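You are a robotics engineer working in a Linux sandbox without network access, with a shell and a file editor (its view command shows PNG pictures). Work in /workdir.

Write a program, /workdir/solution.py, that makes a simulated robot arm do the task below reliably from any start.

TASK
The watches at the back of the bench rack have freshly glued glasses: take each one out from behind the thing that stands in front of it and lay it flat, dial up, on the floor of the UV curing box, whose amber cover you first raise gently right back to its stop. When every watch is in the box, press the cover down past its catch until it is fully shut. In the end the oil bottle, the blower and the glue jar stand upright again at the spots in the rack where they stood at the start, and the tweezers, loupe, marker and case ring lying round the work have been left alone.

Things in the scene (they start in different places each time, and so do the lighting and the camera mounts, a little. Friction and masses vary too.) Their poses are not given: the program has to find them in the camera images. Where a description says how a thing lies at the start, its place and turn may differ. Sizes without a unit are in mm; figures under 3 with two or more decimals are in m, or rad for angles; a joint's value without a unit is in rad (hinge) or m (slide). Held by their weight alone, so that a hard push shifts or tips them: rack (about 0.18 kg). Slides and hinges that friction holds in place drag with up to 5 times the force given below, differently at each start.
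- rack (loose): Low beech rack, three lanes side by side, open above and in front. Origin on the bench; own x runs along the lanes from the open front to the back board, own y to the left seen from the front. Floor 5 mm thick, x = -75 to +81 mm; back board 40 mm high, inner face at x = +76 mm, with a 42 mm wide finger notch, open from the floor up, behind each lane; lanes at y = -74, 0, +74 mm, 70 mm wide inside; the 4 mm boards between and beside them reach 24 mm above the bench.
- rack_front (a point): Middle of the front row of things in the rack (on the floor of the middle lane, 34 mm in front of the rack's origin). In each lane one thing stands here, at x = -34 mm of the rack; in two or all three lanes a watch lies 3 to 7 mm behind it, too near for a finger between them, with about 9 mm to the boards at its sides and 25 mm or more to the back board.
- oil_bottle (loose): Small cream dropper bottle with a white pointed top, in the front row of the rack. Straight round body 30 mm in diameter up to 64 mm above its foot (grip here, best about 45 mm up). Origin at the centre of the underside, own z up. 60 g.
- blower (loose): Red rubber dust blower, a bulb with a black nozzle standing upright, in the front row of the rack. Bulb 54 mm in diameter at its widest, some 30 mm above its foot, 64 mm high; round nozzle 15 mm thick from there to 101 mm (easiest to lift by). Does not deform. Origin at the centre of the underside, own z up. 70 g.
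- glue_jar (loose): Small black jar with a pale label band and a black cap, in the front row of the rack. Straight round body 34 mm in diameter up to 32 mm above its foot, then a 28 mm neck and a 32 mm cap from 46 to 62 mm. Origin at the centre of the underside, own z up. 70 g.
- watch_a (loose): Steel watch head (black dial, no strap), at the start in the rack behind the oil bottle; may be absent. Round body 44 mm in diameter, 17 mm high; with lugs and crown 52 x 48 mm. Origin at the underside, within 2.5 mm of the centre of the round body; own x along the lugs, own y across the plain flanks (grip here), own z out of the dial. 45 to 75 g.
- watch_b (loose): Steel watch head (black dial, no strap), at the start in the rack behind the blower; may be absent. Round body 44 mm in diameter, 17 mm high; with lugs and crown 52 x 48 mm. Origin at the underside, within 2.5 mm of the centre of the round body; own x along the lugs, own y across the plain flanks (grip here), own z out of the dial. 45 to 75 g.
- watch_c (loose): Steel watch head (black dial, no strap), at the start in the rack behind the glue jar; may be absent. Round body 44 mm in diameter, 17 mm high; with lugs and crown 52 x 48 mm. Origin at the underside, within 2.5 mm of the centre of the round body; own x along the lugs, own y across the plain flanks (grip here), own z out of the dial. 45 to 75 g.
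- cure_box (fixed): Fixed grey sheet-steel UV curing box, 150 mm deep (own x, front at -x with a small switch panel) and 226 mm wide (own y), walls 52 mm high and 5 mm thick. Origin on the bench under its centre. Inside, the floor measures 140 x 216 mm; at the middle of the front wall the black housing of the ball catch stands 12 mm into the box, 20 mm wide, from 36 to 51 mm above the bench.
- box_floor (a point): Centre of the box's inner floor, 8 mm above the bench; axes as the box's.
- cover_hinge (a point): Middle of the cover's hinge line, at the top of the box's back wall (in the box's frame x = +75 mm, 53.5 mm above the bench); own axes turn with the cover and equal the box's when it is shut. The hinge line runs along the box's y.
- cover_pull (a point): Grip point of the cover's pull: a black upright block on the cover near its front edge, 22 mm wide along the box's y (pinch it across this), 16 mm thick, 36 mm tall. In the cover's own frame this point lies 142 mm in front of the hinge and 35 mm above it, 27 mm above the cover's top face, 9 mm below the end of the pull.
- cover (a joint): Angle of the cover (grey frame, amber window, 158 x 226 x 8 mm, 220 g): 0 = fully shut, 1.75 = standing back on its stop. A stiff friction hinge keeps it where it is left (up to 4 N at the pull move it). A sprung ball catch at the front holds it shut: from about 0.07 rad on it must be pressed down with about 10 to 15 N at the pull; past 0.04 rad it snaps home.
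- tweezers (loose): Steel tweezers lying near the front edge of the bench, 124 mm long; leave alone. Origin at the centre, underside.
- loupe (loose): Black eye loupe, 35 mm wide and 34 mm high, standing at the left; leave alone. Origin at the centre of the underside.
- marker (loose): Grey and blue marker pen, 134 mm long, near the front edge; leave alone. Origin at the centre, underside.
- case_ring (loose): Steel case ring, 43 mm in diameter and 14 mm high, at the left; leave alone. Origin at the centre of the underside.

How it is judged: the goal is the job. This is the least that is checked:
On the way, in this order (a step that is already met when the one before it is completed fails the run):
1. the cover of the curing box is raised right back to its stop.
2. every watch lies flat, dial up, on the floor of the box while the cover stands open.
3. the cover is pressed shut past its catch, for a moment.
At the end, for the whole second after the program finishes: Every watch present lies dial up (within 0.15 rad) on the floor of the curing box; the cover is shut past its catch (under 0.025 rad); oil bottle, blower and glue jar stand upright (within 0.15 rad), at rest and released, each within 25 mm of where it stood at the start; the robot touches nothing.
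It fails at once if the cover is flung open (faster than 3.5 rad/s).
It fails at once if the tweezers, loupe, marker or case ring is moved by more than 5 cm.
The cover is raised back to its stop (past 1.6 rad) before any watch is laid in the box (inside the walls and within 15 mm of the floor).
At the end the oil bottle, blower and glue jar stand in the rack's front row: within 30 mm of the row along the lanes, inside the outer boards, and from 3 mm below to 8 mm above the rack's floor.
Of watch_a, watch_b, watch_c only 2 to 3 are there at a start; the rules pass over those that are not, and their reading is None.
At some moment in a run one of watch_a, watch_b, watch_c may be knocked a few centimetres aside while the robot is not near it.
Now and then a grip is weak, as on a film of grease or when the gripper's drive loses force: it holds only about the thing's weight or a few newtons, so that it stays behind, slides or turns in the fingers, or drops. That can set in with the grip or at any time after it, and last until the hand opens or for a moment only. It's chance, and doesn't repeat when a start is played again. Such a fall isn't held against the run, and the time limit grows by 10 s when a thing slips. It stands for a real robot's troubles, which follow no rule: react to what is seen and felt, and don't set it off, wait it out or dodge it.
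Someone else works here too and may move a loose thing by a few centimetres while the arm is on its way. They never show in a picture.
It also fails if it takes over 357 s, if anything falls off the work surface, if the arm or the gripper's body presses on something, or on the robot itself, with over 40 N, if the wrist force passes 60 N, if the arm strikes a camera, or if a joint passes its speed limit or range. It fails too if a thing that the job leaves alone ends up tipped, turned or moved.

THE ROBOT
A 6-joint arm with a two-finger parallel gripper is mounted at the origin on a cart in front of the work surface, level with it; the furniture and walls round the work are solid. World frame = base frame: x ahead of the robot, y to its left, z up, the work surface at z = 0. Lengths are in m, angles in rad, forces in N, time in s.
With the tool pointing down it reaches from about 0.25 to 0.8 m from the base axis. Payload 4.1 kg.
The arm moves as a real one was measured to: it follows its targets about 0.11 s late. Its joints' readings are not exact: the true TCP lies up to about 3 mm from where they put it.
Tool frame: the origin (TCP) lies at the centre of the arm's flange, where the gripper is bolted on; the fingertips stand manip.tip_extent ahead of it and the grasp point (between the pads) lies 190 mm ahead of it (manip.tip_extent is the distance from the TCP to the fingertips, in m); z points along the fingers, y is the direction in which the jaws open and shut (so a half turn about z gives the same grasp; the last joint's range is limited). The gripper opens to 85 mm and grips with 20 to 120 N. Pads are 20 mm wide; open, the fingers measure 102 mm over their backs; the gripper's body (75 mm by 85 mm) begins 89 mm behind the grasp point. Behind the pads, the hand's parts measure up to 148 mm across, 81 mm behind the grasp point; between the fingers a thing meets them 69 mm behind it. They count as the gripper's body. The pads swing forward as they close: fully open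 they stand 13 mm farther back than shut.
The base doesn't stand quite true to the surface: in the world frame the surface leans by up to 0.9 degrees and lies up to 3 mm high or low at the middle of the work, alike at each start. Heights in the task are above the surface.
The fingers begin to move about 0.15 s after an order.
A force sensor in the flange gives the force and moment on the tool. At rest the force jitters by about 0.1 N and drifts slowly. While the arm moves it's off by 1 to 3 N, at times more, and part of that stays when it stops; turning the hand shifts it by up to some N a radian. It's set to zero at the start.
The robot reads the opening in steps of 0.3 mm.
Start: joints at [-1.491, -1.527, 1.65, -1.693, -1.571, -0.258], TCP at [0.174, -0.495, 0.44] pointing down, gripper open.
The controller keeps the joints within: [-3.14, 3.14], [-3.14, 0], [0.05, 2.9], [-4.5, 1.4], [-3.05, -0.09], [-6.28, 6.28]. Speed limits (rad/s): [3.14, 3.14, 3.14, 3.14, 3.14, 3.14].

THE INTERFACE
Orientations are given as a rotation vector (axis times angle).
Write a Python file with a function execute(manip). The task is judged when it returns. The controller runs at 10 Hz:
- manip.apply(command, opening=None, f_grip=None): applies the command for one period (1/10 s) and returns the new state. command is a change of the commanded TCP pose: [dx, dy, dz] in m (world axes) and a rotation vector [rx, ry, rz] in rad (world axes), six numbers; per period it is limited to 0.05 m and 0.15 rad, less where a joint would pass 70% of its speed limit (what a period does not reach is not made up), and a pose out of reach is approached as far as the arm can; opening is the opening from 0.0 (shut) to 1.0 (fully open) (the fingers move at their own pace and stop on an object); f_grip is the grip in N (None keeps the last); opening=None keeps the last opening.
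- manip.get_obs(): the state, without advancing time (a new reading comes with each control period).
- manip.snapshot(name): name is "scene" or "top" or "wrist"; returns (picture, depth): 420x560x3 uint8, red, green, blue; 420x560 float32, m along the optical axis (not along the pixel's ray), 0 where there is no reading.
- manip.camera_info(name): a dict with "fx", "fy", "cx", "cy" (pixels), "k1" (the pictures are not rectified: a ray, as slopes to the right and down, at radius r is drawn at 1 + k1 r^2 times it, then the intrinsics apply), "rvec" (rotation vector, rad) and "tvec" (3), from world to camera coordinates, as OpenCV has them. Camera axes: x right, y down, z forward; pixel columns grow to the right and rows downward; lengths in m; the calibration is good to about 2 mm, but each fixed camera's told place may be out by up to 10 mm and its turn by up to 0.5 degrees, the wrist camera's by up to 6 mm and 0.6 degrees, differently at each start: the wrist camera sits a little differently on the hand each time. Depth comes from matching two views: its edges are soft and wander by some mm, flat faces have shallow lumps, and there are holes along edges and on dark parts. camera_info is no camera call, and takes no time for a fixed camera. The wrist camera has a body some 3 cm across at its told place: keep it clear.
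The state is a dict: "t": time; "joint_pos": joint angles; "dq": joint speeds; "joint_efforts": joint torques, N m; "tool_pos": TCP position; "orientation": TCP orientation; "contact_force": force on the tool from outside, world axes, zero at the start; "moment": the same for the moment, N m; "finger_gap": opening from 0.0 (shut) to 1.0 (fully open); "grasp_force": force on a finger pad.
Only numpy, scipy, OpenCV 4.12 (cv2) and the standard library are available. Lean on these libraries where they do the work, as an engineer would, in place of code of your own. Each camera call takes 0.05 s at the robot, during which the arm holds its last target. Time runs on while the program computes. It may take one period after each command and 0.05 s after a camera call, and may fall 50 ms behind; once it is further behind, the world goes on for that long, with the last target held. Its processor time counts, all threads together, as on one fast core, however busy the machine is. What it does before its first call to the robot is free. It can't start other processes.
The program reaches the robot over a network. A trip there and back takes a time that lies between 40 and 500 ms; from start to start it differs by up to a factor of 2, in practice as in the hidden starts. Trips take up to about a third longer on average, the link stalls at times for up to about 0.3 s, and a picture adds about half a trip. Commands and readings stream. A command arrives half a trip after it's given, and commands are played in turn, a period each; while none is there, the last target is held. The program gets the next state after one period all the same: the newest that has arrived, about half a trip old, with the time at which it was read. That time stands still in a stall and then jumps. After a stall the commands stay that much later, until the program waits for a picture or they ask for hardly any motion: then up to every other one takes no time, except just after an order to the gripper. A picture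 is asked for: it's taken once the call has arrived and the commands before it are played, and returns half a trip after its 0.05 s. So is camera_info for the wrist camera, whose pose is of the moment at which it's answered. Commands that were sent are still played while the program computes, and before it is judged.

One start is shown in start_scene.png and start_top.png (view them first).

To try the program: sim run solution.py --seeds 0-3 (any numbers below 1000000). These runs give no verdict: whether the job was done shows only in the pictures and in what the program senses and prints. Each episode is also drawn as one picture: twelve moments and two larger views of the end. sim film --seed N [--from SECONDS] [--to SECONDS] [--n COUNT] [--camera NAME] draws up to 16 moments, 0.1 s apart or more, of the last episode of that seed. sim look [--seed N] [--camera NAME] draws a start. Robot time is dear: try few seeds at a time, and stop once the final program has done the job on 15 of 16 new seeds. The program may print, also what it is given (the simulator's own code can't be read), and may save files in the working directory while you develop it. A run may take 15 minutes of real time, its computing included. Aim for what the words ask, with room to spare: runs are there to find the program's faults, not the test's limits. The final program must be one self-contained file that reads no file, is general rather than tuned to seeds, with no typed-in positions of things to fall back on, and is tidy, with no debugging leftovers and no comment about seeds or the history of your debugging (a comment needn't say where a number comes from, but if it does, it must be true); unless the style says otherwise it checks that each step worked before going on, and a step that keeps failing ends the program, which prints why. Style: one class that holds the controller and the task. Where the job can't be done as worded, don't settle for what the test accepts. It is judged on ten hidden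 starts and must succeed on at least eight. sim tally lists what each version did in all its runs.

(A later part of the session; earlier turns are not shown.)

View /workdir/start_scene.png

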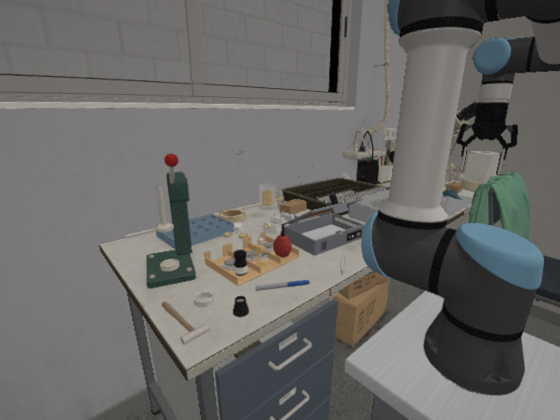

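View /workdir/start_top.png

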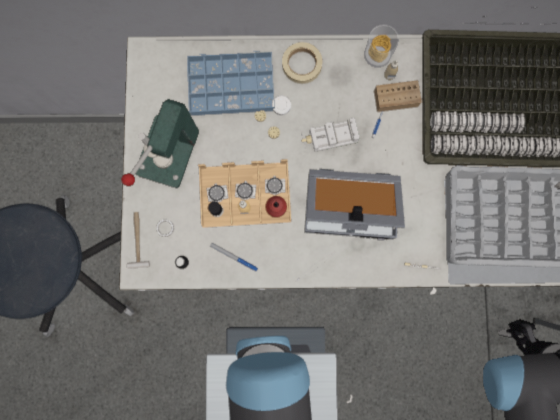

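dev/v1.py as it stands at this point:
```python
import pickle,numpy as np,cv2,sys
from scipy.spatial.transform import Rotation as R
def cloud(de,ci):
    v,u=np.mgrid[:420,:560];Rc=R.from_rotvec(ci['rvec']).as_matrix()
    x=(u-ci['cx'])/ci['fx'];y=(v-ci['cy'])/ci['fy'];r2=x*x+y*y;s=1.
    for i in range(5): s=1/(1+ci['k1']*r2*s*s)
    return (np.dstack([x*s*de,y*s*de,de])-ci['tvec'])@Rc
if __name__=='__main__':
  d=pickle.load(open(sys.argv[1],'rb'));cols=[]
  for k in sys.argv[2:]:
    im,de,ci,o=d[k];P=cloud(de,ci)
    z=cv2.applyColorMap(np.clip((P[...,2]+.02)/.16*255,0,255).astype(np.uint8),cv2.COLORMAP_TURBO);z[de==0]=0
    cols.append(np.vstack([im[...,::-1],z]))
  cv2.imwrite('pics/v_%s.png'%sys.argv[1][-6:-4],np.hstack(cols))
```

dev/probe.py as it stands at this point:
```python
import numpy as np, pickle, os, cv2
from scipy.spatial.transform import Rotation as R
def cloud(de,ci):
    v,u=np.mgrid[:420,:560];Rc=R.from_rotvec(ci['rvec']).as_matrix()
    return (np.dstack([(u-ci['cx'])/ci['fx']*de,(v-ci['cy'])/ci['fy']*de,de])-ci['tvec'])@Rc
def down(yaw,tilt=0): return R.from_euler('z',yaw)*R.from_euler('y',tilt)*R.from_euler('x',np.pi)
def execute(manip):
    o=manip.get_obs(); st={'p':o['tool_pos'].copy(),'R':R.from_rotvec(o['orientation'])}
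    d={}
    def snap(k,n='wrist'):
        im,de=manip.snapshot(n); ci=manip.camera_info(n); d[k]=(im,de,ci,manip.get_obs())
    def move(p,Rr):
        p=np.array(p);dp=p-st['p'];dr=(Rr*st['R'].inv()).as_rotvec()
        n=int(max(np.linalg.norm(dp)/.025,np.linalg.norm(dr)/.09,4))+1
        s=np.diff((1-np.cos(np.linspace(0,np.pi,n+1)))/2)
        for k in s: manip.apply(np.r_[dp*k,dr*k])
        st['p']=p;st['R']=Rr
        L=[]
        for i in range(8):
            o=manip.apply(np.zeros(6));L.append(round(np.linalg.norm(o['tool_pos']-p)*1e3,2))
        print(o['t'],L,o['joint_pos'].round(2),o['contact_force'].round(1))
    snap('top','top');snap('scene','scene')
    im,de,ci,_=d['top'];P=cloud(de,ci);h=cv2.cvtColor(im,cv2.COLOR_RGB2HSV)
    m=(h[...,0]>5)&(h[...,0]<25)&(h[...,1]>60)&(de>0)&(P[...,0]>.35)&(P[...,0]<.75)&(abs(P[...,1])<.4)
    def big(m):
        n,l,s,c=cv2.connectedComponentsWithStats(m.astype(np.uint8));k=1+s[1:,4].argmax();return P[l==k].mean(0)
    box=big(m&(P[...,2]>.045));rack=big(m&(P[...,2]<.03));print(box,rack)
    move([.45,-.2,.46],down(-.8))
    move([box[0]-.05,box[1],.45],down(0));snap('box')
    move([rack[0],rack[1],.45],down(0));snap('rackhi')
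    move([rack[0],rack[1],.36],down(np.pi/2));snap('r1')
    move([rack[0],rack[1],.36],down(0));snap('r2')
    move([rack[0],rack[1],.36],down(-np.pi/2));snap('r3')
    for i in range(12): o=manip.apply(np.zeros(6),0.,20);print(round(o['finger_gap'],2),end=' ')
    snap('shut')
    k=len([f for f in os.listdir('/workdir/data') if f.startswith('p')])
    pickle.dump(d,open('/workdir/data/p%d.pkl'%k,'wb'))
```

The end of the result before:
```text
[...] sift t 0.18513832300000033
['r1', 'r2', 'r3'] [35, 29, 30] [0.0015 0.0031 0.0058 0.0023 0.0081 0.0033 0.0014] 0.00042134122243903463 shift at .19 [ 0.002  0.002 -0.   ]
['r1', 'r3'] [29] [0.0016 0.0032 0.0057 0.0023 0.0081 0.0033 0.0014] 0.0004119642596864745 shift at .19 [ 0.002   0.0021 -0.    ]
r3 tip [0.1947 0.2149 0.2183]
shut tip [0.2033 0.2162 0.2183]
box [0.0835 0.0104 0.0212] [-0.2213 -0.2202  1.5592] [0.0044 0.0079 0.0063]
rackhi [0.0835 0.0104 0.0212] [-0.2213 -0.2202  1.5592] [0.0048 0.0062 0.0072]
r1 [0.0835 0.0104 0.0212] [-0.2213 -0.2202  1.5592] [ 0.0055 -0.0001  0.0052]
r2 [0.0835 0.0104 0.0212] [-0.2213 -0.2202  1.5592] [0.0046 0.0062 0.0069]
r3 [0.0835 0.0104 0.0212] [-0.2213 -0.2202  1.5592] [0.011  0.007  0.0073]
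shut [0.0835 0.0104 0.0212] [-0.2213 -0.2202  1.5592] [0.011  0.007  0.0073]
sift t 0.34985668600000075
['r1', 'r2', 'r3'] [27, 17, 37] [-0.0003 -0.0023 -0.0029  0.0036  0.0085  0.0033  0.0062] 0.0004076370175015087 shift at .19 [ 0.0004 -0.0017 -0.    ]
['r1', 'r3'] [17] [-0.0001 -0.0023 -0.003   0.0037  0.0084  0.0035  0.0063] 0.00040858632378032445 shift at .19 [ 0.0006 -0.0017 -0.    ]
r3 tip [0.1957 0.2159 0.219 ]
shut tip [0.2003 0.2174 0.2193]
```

```bash
cd /workdir; cat > dev/geo.py <<'E'
import pickle,numpy as np,cv2
from v1 import cloud
np.set_printoptions(precision=4,suppress=True,linewidth=150)
ims=[]
for f in (1,2,3):
    d=pickle.load(open('data/p%d.pkl'%f,'rb'))
    im,de,ci,o=d['box'];P=cloud(de,ci);h=cv2.cvtColor(im,cv2.COLOR_RGB2HSV)
    m=(h[...,0]>5)&(h[...,0]<22)&(h[...,1]>130)&(de>0)&(P[...,2]>.05)
    n,l,s,c=cv2.connectedComponentsWithStats(m.astype(np.uint8));m=l==1+s[1:,4].argmax()
    print('amber',np.percentile(h[m],[1,50,99],axis=0).tolist())
    Q=P[cv2.erode(m.astype(np.uint8),np.ones((9,9)))>0];c=Q.mean(0);nn=np.linalg.svd(Q-c,full_matrices=False)[2][2];nn*=np.sign(nn[2])
    ey=np.cross([0,0,1],nn);ey/=np.linalg.norm(ey);ex=np.cross(ey,nn);A=np.c_[ex,ey,nn]
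    print('theta',np.arccos(nn[2]),'yaw',np.arctan2(nn[1],nn[0]),c)
    L=(P-c)@A
    print('window',np.percentile(L[m],[.2,99.8],axis=0))
    fr=(de>0)&(abs(L[...,2]-.002)<.005)&(abs(L[...,0])<.11)&(abs(L[...,1])<.125)&~m&(h[...,1]<60)
    print('frame',np.percentile(L[fr],[.3,50,99.7],axis=0))
    pl=(de>0)&(L[...,2]>.033)&(abs(L[...,0]+.06)<.04)&(abs(L[...,1])<.03)
    print('pull',np.percentile(L[pl],[1,50,99],axis=0))
    top=np.median(L[pl],0);print('hinge z',(c+A@(top+[.142,0,-.044])))
    img=np.zeros((400,700,3),np.uint8);g=(de>0)&(abs(L[...,1])<.012);q=L[g]
    u=(q[:,0]*3000+350).astype(int);v=(200-q[:,2]*3000).astype(int);k=(u>=0)&(u<700)&(v>=0)&(v<400);img[v[k],u[k]]=np.maximum(im[g][k][:,::-1],90);ims.append(img)
    im,de,ci,o=d['top'];P=cloud(de,ci);g=(de>0)&(P[...,2]>.12)&(P[...,1]>.2)&(P[...,0]>.4)&(P[...,0]<.9)
    if f==1:
      for z in (.12,.16,.2,.24,.28,.32): 
        q=P[g&(P[...,2]>z)]
        if len(q): print('press>',z,q.min(0),q.max(0))
cv2.imwrite('pics/a.png',np.vstack(ims))
d=pickle.load(open('data/p3.pkl','rb'));im,de,ci,o=d['shut'];d1=pickle.load(open('data/p1.pkl','rb'))
cv2.imwrite('pics/b.png',np.vstack([cv2.resize(x[40:330,160:420,::-1],None,fx=2.6,fy=2.6,interpolation=2) for x in (im,d1['r1'][0])]))
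E
python3 dev/geo.py
```

View /workdir/pics/a.png

View /workdir/pics/b.png

```text
amber [[13.0, 134.0, 168.0], [15.0, 151.0, 177.0], [15.0, 162.0, 185.0]]
theta 0.323574486845846 yaw -0.00907279054631273 [ 0.479  -0.2489  0.0858]
window [[-0.0475 -0.0988 -0.0032]
 [ 0.0528  0.089   0.0021]]
frame [[-0.0774 -0.1163 -0.0026]
 [-0.0221 -0.0052  0.0024]
 [ 0.0852  0.1069  0.0059]]
pull [[-0.0682 -0.0153  0.0334]
 [-0.0618 -0.0058  0.0377]
 [-0.0549  0.0038  0.0396]]
hinge z [ 0.5529 -0.2554  0.0543]
press> 0.12 [0.5138 0.2    0.1209] [0.7194 0.3254 0.3272]
press> 0.16 [0.5138 0.2    0.1602] [0.7194 0.315  0.3272]
press> 0.2 [0.5138 0.2    0.2001] [0.7167 0.3081 0.3272]
press> 0.24 [0.5138 0.2    0.2401] [0.7033 0.3023 0.3272]
press> 0.28 [0.5138 0.2781 0.2804] [0.5387 0.3002 0.3272]
press> 0.32 [0.5144 0.2781 0.3203] [0.5254 0.2892 0.3272]
amber [[13.0, 145.0, 139.0], [14.0, 154.0, 161.0], [15.0, 186.0, 164.0]]
theta 0.7262257924046585 yaw -0.05895775704322642 [0.5755 0.0972 0.1142]
window [[-0.0492 -0.0938 -0.0068]
 [ 0.0587  0.0955  0.021 ]]
frame [[-0.0768 -0.1112 -0.0027]
 [-0.0501  0.0008  0.0023]
 [ 0.0855  0.113   0.0059]]
pull [[-0.0687 -0.0086  0.0331]
 [-0.0635  0.0014  0.0375]
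 [-0.0543  0.0107  0.0398]]
hinge z [0.6299 0.0954 0.0573]
amber [[13.0, 151.0, 156.0], [14.0, 164.0, 169.0], [15.0, 182.0, 172.0]]
theta 0.45946349299823075 yaw 0.0524649282454244 [0.5823 0.0047 0.1003]
window [[-0.0492 -0.0917 -0.0063]
 [ 0.0542  0.0964  0.0025]]
frame [[-0.0788 -0.1091 -0.0027]
 [-0.0375 -0.0009  0.0023]
 [ 0.083   0.1139  0.0059]]
pull [[-0.0703 -0.0078  0.0334]
 [-0.064   0.0013  0.0375]
 [-0.0567  0.0112  0.0395]]
hinge z [0.6491 0.0095 0.0599]
```

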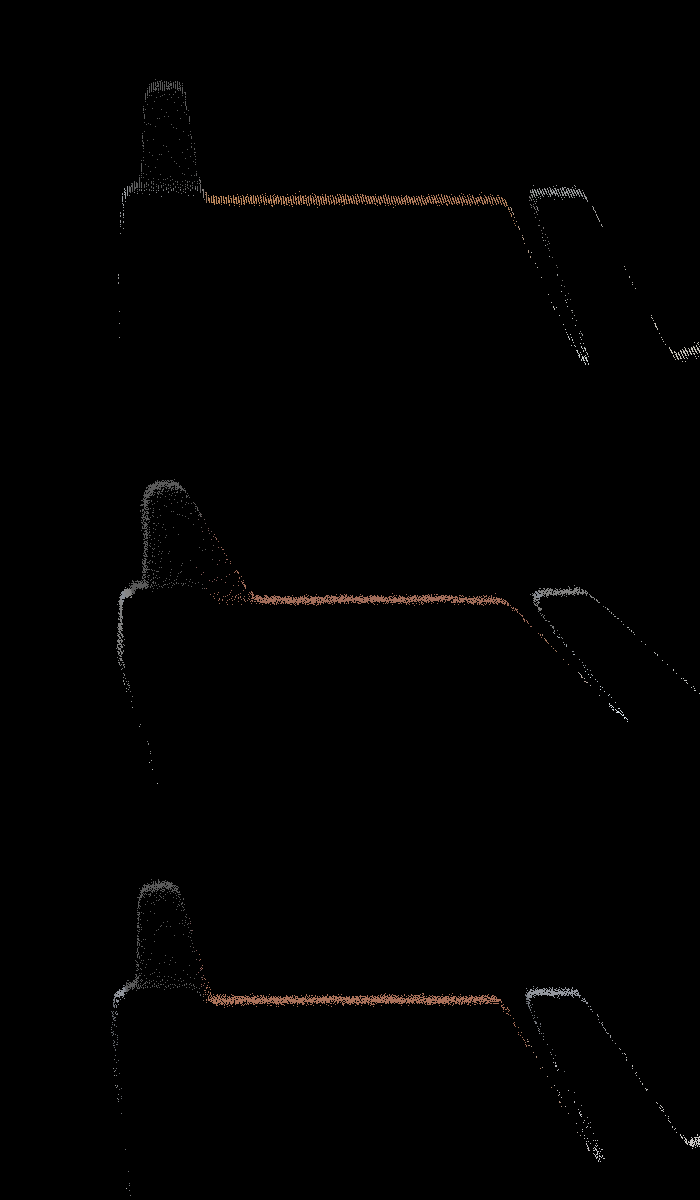

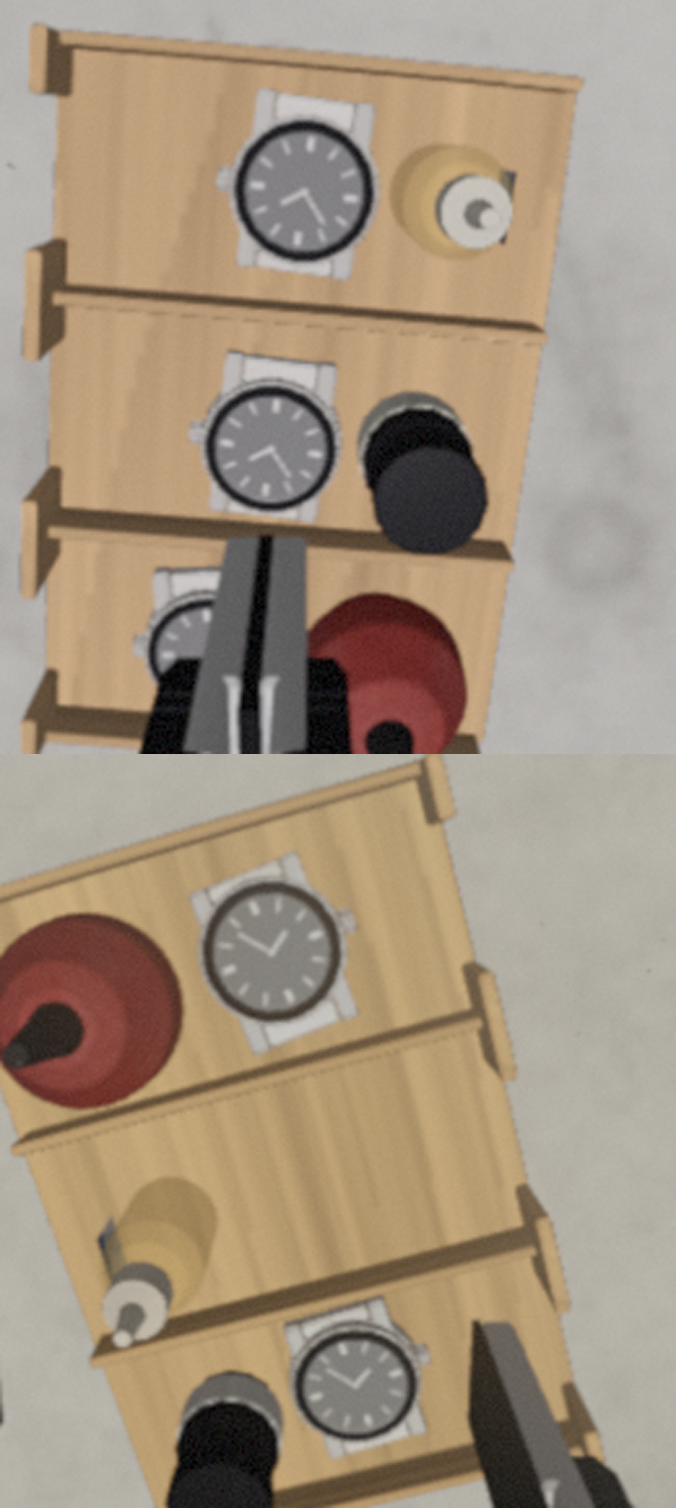

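```bash
cd /workdir; cat > dev/core.py <<'E'
import cv2
import numpy as np
from scipy.optimize import least_squares
from scipy.spatial.transform import Rotation as Rot

cv2.setNumThreads(1)
GRASP_DEPTH = 0.190
STROKE = 0.085


class Core:
    def __init__(self, manip):
        self.manip = manip
        self.obs = manip.get_obs()
        self.tcp = np.array(self.obs["tool_pos"])
        self.rot = Rot.from_rotvec(self.obs["orientation"])
        self.bench = Rot.identity()
        self.bench_z = 0.0
        self.tilt = 0.0
        side = self.rot.apply([1, 0, 0])
        self.yaw = np.arctan2(side[1], side[0])
        info = manip.camera_info("wrist")
        rot, pos = self.camera_pose(info)
        self.mount_rot = self.rot.inv() * rot
        self.mount_pos = self.rot.inv().apply(pos - self.tcp)
        self.lens = info
        self.rays = self.pixel_rays(info)

    @staticmethod
    def camera_pose(info):
        rot = Rot.from_rotvec(info["rvec"]).inv()
        return rot, -rot.apply(info["tvec"])

    @staticmethod
    def pixel_rays(info):
        v, u = np.mgrid[:420, :560]
        x, y = (u - info["cx"]) / info["fx"], (v - info["cy"]) / info["fy"]
        scale = 1.0
        for _ in range(4):
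            scale = 1 / (1 + info["k1"] * (x * x + y * y) * scale ** 2)
        return np.dstack([x * scale, y * scale, np.ones_like(x)]).astype(np.float32)

    @property
    def pos(self):
        return self.bench.inv().apply(self.tcp + self.rot.apply([0, 0, GRASP_DEPTH]) - [0, 0, self.bench_z])

    def step(self, pos, yaw, tilt, **grip):
        rot = self.bench * Rot.from_euler("ZYX", [yaw, tilt, np.pi])
        tcp = self.bench.apply(pos) + [0, 0, self.bench_z] - rot.apply([0, 0, GRASP_DEPTH])
        self.obs = self.manip.apply(np.r_[tcp - self.tcp, (rot * self.rot.inv()).as_rotvec()], **grip)
        self.tcp, self.rot, self.yaw, self.tilt = tcp, rot, yaw, tilt

    def hold(self, n, **grip):
        for _ in range(n):
            self.obs = self.manip.apply(np.zeros(6), **grip)

    def move(self, pos, yaw=None, tilt=0.0, speed=0.25):
        a = np.r_[self.pos, self.yaw, self.tilt]
        d = np.r_[pos, self.yaw if yaw is None else yaw, tilt] - a
        n = int(10 * max(np.linalg.norm(d[:3]) / speed, abs(d[3]) / .9, abs(d[4]) / .6)) + 3
        for s in (1 - np.cos(np.linspace(0, np.pi, n + 1)[1:])) / 2:
            q = a + s * d
            self.step(q[:3], q[3], q[4])
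E
cat > dev/exp1.py <<'E'
import pickle,os
exec(open('/workdir/dev/core.py').read())
np.set_printoptions(precision=4,suppress=True,linewidth=150)
def execute(manip):
    c=Core(manip);d={}
    def snap(k,n='wrist'):
        c.hold(4);im,de=manip.snapshot(n);o=manip.get_obs(); ci=manip.camera_info(n); d[k]=(im,de,ci,o)
        r,p=c.camera_pose(ci);return im,de,(c.pixel_rays(ci)*de[...,None])@r.as_matrix().T+p
    im,de,P=snap('top','top');h=cv2.cvtColor(im,cv2.COLOR_RGB2HSV)
    m=(h[...,0]>5)&(h[...,0]<25)&(h[...,1]>60)&(de>0)&(P[...,0]>.35)&(P[...,0]<.75)&(abs(P[...,1])<.4)
    def big(m):
        n,l,s,c=cv2.connectedComponentsWithStats(m.astype(np.uint8));k=1+s[1:,4].argmax();return P[l==k].mean(0)
    box=big(m&(P[...,2]>.045));rack=big(m&(P[...,2]<.03))
    c.move([rack[0],rack[1],.26],-np.pi/2)
    c.move([rack[0],rack[1],.21]);snap('r3')
    c.move([rack[0],rack[1],.21],np.pi/2);snap('r1')
    c.move([rack[0]-.05,rack[1],.2],0,-.4);snap('t1')
    c.move([rack[0],rack[1],.2],0,.25);snap('t2')
    c.move([rack[0],rack[1],.26],0)
    c.move([box[0]-.02,box[1],.26],0);snap('box')
    c.move([rack[0],rack[1],.26],0)
    c.hold(1,opening=0.,f_grip=20)
    # touch the rack floor at the back of the middle lane
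    spot=np.array([rack[0]+.058,rack[1]])
    c.move([*spot,.12]);im,de,P=snap('pre')
    k=(np.linalg.norm(P[...,:2]-spot,axis=2)<.012)&(de>0);z=np.median(P[k][:,2]);print('floor seen',z)
    c.move([*spot,z+.0185+.009]);c.hold(8);f0=c.obs['contact_force'].copy();p=c.pos
    for i in range(60):
        p[2]-=.0003;c.step(p,0,0);c.hold(1);f=c.obs['contact_force']-f0
        if f[2]>.7:print(round(p[2]-.0185,4),round(c.obs['tool_pos'][2]-.2085,5),f.round(1))
        if f[2]>12:break
    for i in range(8): c.hold(1);print(round(p[2]-.0185,4),round(c.obs['tool_pos'][2]-.2085,5),(c.obs['contact_force']-f0).round(1))
    d['spot']=spot
    c.move([*spot,.15])
    k=len([f for f in os.listdir('/workdir/data') if f.startswith('p')])
    pickle.dump(d,open('/workdir/data/p%d.pkl'%k,'wb'))
E
time sim run dev/exp1.py --seeds 2-3
```

```text
seed 2: ran (37.09 s)
  peaks (forces smoothed over 0.04 s; joint_speed as a share of its limit): {'wrist_N': 2.27, 'joint_speed': 0.42}
  printed:
    floor seen 0.15900601146825738
    0.1659 0.16625 [-0.   0.   0.7]
    0.1656 0.16595 [-0.1  0.1  0.9]
    0.1653 0.16571 [-0.1  0.3  0.8]
    0.165 0.16535 [-0.3  0.2  0.9]
    0.1647 0.16508 [-0.  -0.2  0.9]
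    0.1644 0.16476 [-0.1  0.3  0.8]
    0.1635 0.16386 [-0.7 -0.2  0.8]
    0.1629 0.1633 [-0.2  0.1  0.9]
    0.1617 0.16206 [-0.4 -0.4  0.7]
    0.1602 0.16065 [-0.1 -0.6  0.8]
    0.1596 0.16003 [-0.3  0.   0.7]
    0.159 0.15943 [-0.1  0.2  0.8]
    0.1587 0.15916 [ 0.1 -0.4  1. ]
    0.1581 0.15855 [ 0.1 -0.6  0.9]
    0.1578 0.15829 [-0.  -0.5  0.9]
    0.1575 0.15799 [ 0.2 -0.4  0.9]
    0.156 0.15645 [-0.4 -0.4  1. ]
    0.1542 0.15456 [-0.2  0.2  1. ]
    0.153 0.15336 [-0.3  0.4  0.7]
    0.1518 0.15218 [-0.6  0.   0.8]
    0.1506 0.15099 [-0.4  0.1  1.1]
    0.1503 0.15067 [-0.2  0.3  1.1]
    0.15 0.1503 [-0.2  0.2  0.4]
    0.15 0.15008 [-0.3 -0.2  0.5]
    0.15 0.15002 [-0.1  0.3  0.1]
    0.15 0.15001 [-0.2  0.1  0.4]
    0.15 0.15001 [-0.2  0.1  0.1]
    0.15 0.15001 [-0.4  0.   0.2]
    0.15 0.15001 [-0.3  0.3  0.1]
    0.15 0.15001 [-0.2  0.2  0.3]
seed 3: ran (35.74 s)
  peaks (forces smoothed over 0.04 s; joint_speed as a share of its limit): {'wrist_N': 1.67, 'joint_speed': 0.42}
  printed:
    floor seen 0.15747728708471836
    0.165 0.16529 [-0.2 -0.3  0.8]
    0.1647 0.16497 [-0.1 -0.3  0.9]
    0.1644 0.16467 [-0.  -0.6  0.7]
    0.1641 0.16439 [ 0.2 -0.5  0.9]
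    0.1638 0.16407 [ 0.3 -0.6  0.9]
    0.1635 0.16376 [ 0.2 -0.4  1. ]
    0.1632 0.16348 [ 0.4 -0.4  0.7]
    0.1626 0.16288 [0.2 0.  0.9]
    0.1623 0.16257 [0.3 0.1 1.2]
    0.1617 0.16197 [0.  0.2 1. ]
    0.1614 0.16168 [-0.1  0.1  0.9]
    0.1611 0.16138 [-0.2 -0.1  0.8]
    0.1608 0.16108 [-0.2 -0.1  1.2]
    0.1605 0.16078 [-0.3  0.1  0.9]
    0.1602 0.16049 [-0.2 -0.   0.8]
    0.1596 0.15988 [-0.1 -0.1  0.9]
    0.159 0.15928 [-0.  -0.1  1. ]
    0.1587 0.15897 [-0.1  0.   1.1]
    0.1581 0.15839 [ 0.1 -0.2  0.8]
    0.1578 0.15808 [-0.1  0.   0.7]
    0.1575 0.15777 [-0.1 -0.2  0.8]
    0.1572 0.1575 [-0.2  0.1  0.7]
    0.1566 0.15688 [-0.3 -0.3  0.8]
    0.156 0.15628 [-0.2 -0.9  0.8]
    0.1554 0.15569 [-0.3 -0.4  0.7]
    0.1548 0.15509 [-0.1 -0.3  0.8]
    0.1545 0.15479 [-0.2 -0.2  0.8]
    0.1542 0.15449 [-0.2 -0.1  1. ]
    0.1536 0.15388 [-0.  -0.5  0.9]
    0.1533 0.15357 [ 0.1 -0.5  1. ]
    0.153 0.15328 [-0.  -0.6  1.1]
    0.1527 0.15299 [-0.  -0.5  1.3]
    0.1524 0.15268 [ 0.  -0.7  1. ]
    0.1521 0.15238 [ 0.1 -0.2  0.9]
    0.1518 0.15209 [-0.2 -0.4  1.2]
    0.1515 0.15178 [ 0.1 -0.3  0.9]
    0.1512 0.15149 [-0.1 -0.2  1.2]
    0.1509 0.15118 [-0.1 -0.4  1.1]
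    0.1506 0.15088 [-0.3 -0.5  0.9]
    0.1503 0.15057 [-0.  -0.2  0.9]
    0.15 0.15027 [-0.  -0.5  0.8]
    0.1497 0.14998 [-0.3 -0.2  0.8]
    0.1494 0.14969 [-0.1 -0.6  0.8]
    0.1491 0.14938 [-0.5 -0.7  1. ]
    0.1488 0.14909 [-0.3 -0.6  1. ]
    0.1485 0.14878 [-0.3 -0.3  1.1]
    0.1485 0.1486 [ 0.1 -0.   0.9]
    0.1485 0.14849 [-0.1 -0.1  1.1]
    0.1485 0.14848 [-0.6 -0.3  1.1]
    0.1485 0.14848 [-0.1 -0.2  0.9]
    0.1485 0.14848 [ 0.  -0.3  1.4]
    0.1485 0.14848 [-0.2 -0.3  0.9]
    0.1485 0.14848 [-0.  -0.3  0.7]
    0.1485 0.14848 [-0.1 -0.4  1. ]
seed 2 drawn, picture: /workdir/pics/film_6_2.png
seed 3 drawn, picture: /workdir/pics/film_6_3.png
2 run

real	2m30.128s
user	0m0.067s
sys	0m0.020s
```

```bash
cd /workdir; python3 - <<'E'
s=open('dev/exp1.py').read()
s=s.replace("c.move([*spot,.12]);im,de,P=snap('pre')","c.move([spot[0]-.083,spot[1],.14]);im,de,P=snap('pre')")
s=s.replace("if f[2]>.7:","if f[2]>2:")
s=s.replace("    d['spot']=spot\n    c.move([*spot,.15])\n","""    d['spot']=spot
    c.move([*spot,.26]);c.hold(1,opening=.6)
    c.move([box[0]-.02,box[1],.26],0);im,de,P=snap('box2');h=cv2.cvtColor(im,cv2.COLOR_RGB2HSV)
    m=(h[...,0]>5)&(h[...,0]<22)&(h[...,1]>130)&(de>0)&(P[...,2]>.05)
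    n,l,s,_=cv2.connectedComponentsWithStats(m.astype(np.uint8));m=l==1+s[1:,4].argmax()
    Q=P[cv2.erode(m.astype(np.uint8),np.ones((9,9)))>0];cc=Q.mean(0);nn=np.linalg.svd(Q-cc,full_matrices=False)[2][2];nn*=np.sign(nn[2])
    ey=np.cross([0,0,1],nn);ey/=np.linalg.norm(ey);ex=np.cross(ey,nn);A=np.c_[ex,ey,nn];L=(P-cc)@A
    pl=(de>0)&(L[...,2]>.033)&(L[...,2]<.045)&(abs(L[...,0]+.06)<.04)&(abs(L[...,1])<.03)
    hinge=cc+A@(np.median(L[pl],0)+[.142,0,-.044]);th=np.arccos(nn[2]);yaw=np.arctan2(nn[1],nn[0]);print(hinge,th,yaw)
    def pull(t,up=0): return hinge+Rot.from_euler('ZY',[yaw,t]).apply([-.142,0,.035+up])
    ax=Rot.from_euler('ZY',[yaw,-.45]).apply([0,0,1])
    c.move(pull(th)+ax*.06,yaw,-.45);c.move(pull(th),yaw,-.45,.06);c.hold(8);f0=c.obs['contact_force'].copy()
    def F(t): return Rot.from_euler('ZY',[yaw,t+.242]).inv().apply(c.obs['contact_force']-f0).round(1)
    for i in range(14): c.hold(1,opening=0.,f_grip=20);print('close',round(c.obs['finger_gap']*85,1),round(c.obs['grasp_force'],1),F(th))
    off=np.zeros(3)
    for i in range(50):
        t=th+min(i,40)*.015;f=F(t);off[1]+=np.clip(f[1]*1e-5,-3e-4,3e-4)
        c.step(pull(t)+off,yaw,-.45+t-th);print(round(t,3),round(c.obs['finger_gap']*85,1),round(c.obs['grasp_force'],1),f,round(off[1]*1e3,2))
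    c.hold(10,opening=.6);snap('after')
""")
open('dev/exp1.py','w').write(s)
E
cat > dev/cal2.py <<'E'
import pickle,numpy as np,cv2,time,sys
from scipy.spatial.transform import Rotation as R
from scipy.optimize import least_squares
src=open('dev/cal.py').read();exec(src[:src.index('for f in (1,2,3)')])
for f in sys.argv[1:]:
    d=pickle.load(open('data/p%s.pkl'%f,'rb'));V={}
    for k in ['r1','r3','t1','t2','pre']:
        im,de,ci,o=d[k];Rt=R.from_rotvec(o['orientation']).as_matrix();Rc=R.from_rotvec(ci['rvec']).as_matrix();p=-Rc.T@ci['tvec']
        Rm=Rt.T@Rc.T;pm=Rt.T@(p-o['tool_pos'])
        C=camcloud(de,ci);T=C@Rm.T+pm
        W=T@Rt.T+o['tool_pos'];c,m=plane(W[de>0])
        kp,ds=cv2.SIFT_create(600,contrastThreshold=.02).detectAndCompute(cv2.cvtColor(im,cv2.COLOR_RGB2GRAY),((de>.24)*255).astype(np.uint8))
        uv=np.array([q.pt for q in kp],np.float32)
        ds_=cv2.medianBlur(de,5);Tm=camcloud(ds_,ci)@Rm.T+pm
        pts=cv2.remap(Tm.astype(np.float32),uv[:,:1].copy(),uv[:,1:].copy(),1)[:,0]
        V[k]=(pts,ds,Rt,o['tool_pos'],T,T[de>0][m][::200],de)
    for keys in (['r1','r3','t1'],['r1','r3','t2'],['r1','r3','t1','t2']):
      pairs=[]
      for i,a in enumerate(keys):
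        for b in keys[i+1:]:
            M=cv2.BFMatcher(crossCheck=True).match(V[a][1],V[b][1]);A=V[a][0][[m.queryIdx for m in M]];B=V[b][0][[m.trainIdx for m in M]]
            e=(A@V[a][2].T+V[a][3])-(B@V[b][2].T+V[b][3]);g=np.linalg.norm(e,axis=1)<.025
            pairs.append((a,b,A[g],B[g]))
      def Tl(x,P): return R.from_rotvec(x[3:6]).apply(P-[0,0,.19])+x[:3]+[0,0,.19]
      def W(x,k,P): return Tl(x,P)@V[k][2].T+V[k][3]
      def res(x):
        r=[(W(x,a,A)-W(x,b,B)).ravel() for a,b,A,B in pairs]
        for k in keys:
            w=W(x,k,V[k][5]);r.append(w[:,2]-(w[:,0]-.55)*x[6]-w[:,1]*x[7]-x[8])
        return np.concatenate(r)
      s=least_squares(res,np.zeros(9),loss='cauchy',f_scale=.001);x=s.x
      print(keys,[len(p[2]) for p in pairs],x,np.median(abs(res(x))))
    T=Tl(x,V['pre'][4][V['pre'][6]>0]);q=T[(T[:,2]>.17)&(T[:,2]<.215)&(abs(T[:,1])<.006)&(abs(T[:,0]-.01)<.002)];print('finger',np.median(q[:,0]),np.percentile(q[:,2],[90,99]),'mid',np.percentile(T[(T[:,2]>.18)&(T[:,2]<.2)&(T[:,0]>.008)][:,1],[5,95]))
E
python3 dev/cal2.py 4 5;sim run dev/exp1.py --seeds 2; python3 dev/cal2.py 6
```

```text
['r1', 'r3', 't1'] [52, 56, 53] [-0.0002 -0.0001  0.0029 -0.0042  0.0036 -0.0046  0.0078  0.0053  0.0014] 0.00041410560553713585
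['r1', 'r3', 't2'] [52, 37, 41] [-0.0002 -0.0001  0.0035 -0.0043  0.0036 -0.006   0.0079  0.0054  0.0009] 0.0004381002834254249
['r1', 'r3', 't1', 't2'] [52, 56, 37, 53, 41, 44] [-0.0002 -0.0001  0.0028 -0.0042  0.0037 -0.0049  0.0078  0.0053  0.0016] 0.0004500871522345614
finger 0.009923560306928956 [0.2021 0.2094] mid [-0.0067  0.0057]
['r1', 'r3', 't1'] [41, 37, 67] [ 0.0048 -0.0011 -0.0016  0.0052  0.0002 -0.0104  0.0078  0.0054  0.0012] 0.000450268496305004
['r1', 'r3', 't2'] [41, 16, 27] [ 0.0048 -0.001  -0.0005  0.0053  0.0001 -0.0106  0.0079  0.0055  0.0002] 0.00044714044017735925
['r1', 'r3', 't1', 't2'] [41, 37, 16, 67, 27, 51] [ 0.0048 -0.0011 -0.0016  0.0052  0.0001 -0.0103  0.0078  0.0054  0.0013] 0.0004678661029251473
finger 0.010068909453019755 [0.2012 0.2087] mid [-0.0063  0.0059]
seed 2: ran (45.54 s, 0.21 s of it while the program computed)
  peaks (forces smoothed over 0.04 s; joint_speed as a share of its limit): {'wrist_N': 42.17, 'joint_speed': 0.42}
  printed:
    floor seen 0.005448072265852227
    0.0072 0.00783 [-2.9 -0.4  5.6]
    0.0069 0.00777 [-3.4 -0.2  8.7]
    0.0066 0.00773 [-4.5 -0.2 12. ]
    0.0063 0.00767 [-5.1 -0.3 15.1]
    0.0063 0.00764 [-5.8  0.1 17.5]
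    0.0063 0.00762 [-5.9  0.1 18.6]
    0.0063 0.00762 [-6.1 -0.1 18.7]
    0.0063 0.00762 [-6.3  0.2 18.4]
    0.0063 0.00762 [-6.  -0.  18.6]
    0.0063 0.00762 [-5.8  0.2 18.5]
    0.0063 0.00762 [-5.9 -0.2 18.4]
    0.0063 0.00762 [-6.1  0.  18.3]
    [ 0.6355 -0.2051  0.0536] 0.4878404494632838 -0.07774482435003777
    close 50.9 0.0 [ 0.5  0.1 -0. ]
    close 50.9 0.0 [0.3 0.1 0. ]
    close 50.9 0.0 [0.3 0.1 0.2]
    close 45.0 0.0 [0.6 0.2 0.1]
    close 31.4 0.0 [ 0.3  0.  -0.1]
    close 20.8 22.4 [-9.8  5.   0.2]
    close 20.8 22.4 [-8.5  4.4  0.2]
    close 20.8 22.4 [-8.   4.9 -0. ]
    close 20.8 22.4 [-8.7  4.3  0.2]
    close 20.8 22.4 [-8.4  4.7  0.1]
    close 20.8 22.4 [-8.7  4.6  0. ]
    close 20.8 22.4 [-8.1  4.8  0.1]
    close 20.8 22.4 [-8.5  4.4 -0. ]
    close 20.8 22.4 [-8.3  4.7  0.1]
    0.488 20.8 22.4 [-8.3  4.7  0.1] 0.05
    0.503 20.8 22.4 [-8.2  4.5  0. ] 0.09
    0.518 20.8 22.4 [-8.5  4.5  0.1] 0.14
    0.533 20.8 22.4 [-8.2  4.7 -0.5] 0.18
    0.548 20.8 22.7 [-9.4  4.5 -4.7] 0.23
    0.563 20.8 22.9 [-13.1   4.6  -7.2] 0.28
    0.578 20.8 22.9 [-15.5   4.3  -7.2] 0.32
    0.593 20.8 22.9 [-15.7   3.9  -7.4] 0.36
    0.608 20.8 23.2 [-15.6   3.9  -7.6] 0.4
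    0.623 20.8 23.3 [-20.3   4.6  -7.9] 0.44
    0.638 20.8 23.4 [-20.9   4.6  -8.6] 0.49
    0.653 20.8 23.5 [-21.6   4.9  -9. ] 0.54
    0.668 20.8 23.5 [-21.5   5.4  -9.5] 0.59
    0.683 20.8 23.7 [-23.2   3.8 -10.2] 0.63
    0.698 20.8 23.7 [-24.2   5.1  -9.4] 0.68
    0.713 20.8 23.8 [-24.8   4.3 -10.1] 0.72
    0.728 20.8 23.9 [-26.4   5.2  -9.3] 0.78
    0.743 20.8 24.0 [-26.7   5.2 -10.4] 0.83
    0.758 20.8 24.0 [-27.4   5.4 -10.2] 0.88
    0.773 20.8 24.1 [-28.7   4.8 -10.7] 0.93
    0.788 20.8 24.1 [-28.7   4.5 -10.1] 0.97
    0.803 20.8 24.2 [-28.9   4.6 -10.4] 1.02
    0.818 20.8 24.2 [-30.5   5.  -10.7] 1.07
    0.833 20.8 24.3 [-30.4   3.8 -10.8] 1.11
    0.848 20.8 24.3 [-31.7   3.7 -10.3] 1.14
    0.863 20.8 24.4 [-31.8   4.2 -10.6] 1.19
    0.878 20.8 24.4 [-32.    3.4 -11.3] 1.22
    0.893 20.8 24.5 [-32.7   3.9 -10.6] 1.26
    0.908 20.8 24.5 [-33.4   4.1 -10.6] 1.3
    0.923 20.8 24.5 [-32.9   4.1 -11. ] 1.34
    0.938 20.8 24.5 [-33.9   3.7 -11.3] 1.38
    0.953 20.8 24.6 [-34.5   3.  -11.5] 1.41
    0.968 20.8 24.6 [-33.8   2.5 -11.3] 1.43
    0.983 20.8 24.6 [-34.1   3.2 -11.1] 1.47
    0.998 20.8 24.6 [-34.4   3.3 -11.1] 1.5
    1.013 20.8 24.7 [-35.4   2.7 -11.7] 1.53
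    1.028 20.8 24.7 [-34.8   2.9 -11.4] 1.55
    1.043 20.8 24.8 [-35.9   3.3 -11.1] 1.59
    1.058 20.8 24.8 [-36.5   3.4 -11.2] 1.62
    1.073 20.8 24.8 [-36.2   2.5 -11.2] 1.65
    1.088 20.8 24.8 [-37.    2.8 -11. ] 1.67
    1.088 20.8 24.9 [-36.5   2.5 -10.8] 1.7
    1.088 20.8 24.9 [-38.4   2.  -11. ] 1.72
    1.088 20.8 24.9 [-38.1   1.9 -10.1] 1.74
    1.088 20.8 25.1 [-38.3   2.2  -9.7] 1.76
    1.088 20.8 25.0 [-40.5   2.2  -8.8] 1.78
    1.088 20.8 25.0 [-39.6   1.7  -8.1] 1.8
    1.088 20.8 24.9 [-39.2   1.9  -8.4] 1.82
    1.088 20.8 24.9 [-38.6   1.1  -8.5] 1.83
    1.088 20.8 24.9 [-38.7   1.4  -7.7] 1.84
seed 2 drawn, picture: /workdir/pics/film_7_2.png
1 run
['r1', 'r3', 't1'] [41, 37, 67] [ 0.0048 -0.0011 -0.0016  0.0052  0.0002 -0.0104  0.0078  0.0054  0.0012] 0.000450268496305004
['r1', 'r3', 't2'] [41, 16, 27] [ 0.0048 -0.001  -0.0005  0.0053  0.0001 -0.0106  0.0079  0.0055  0.0002] 0.00044714044017735925
['r1', 'r3', 't1', 't2'] [41, 37, 16, 67, 27, 51] [ 0.0048 -0.0011 -0.0016  0.0052  0.0001 -0.0103  0.0078  0.0054  0.0013] 0.0004678661029251473
finger 0.010023803826660158 [0.2013 0.2075] mid [-0.0061  0.1439]
```

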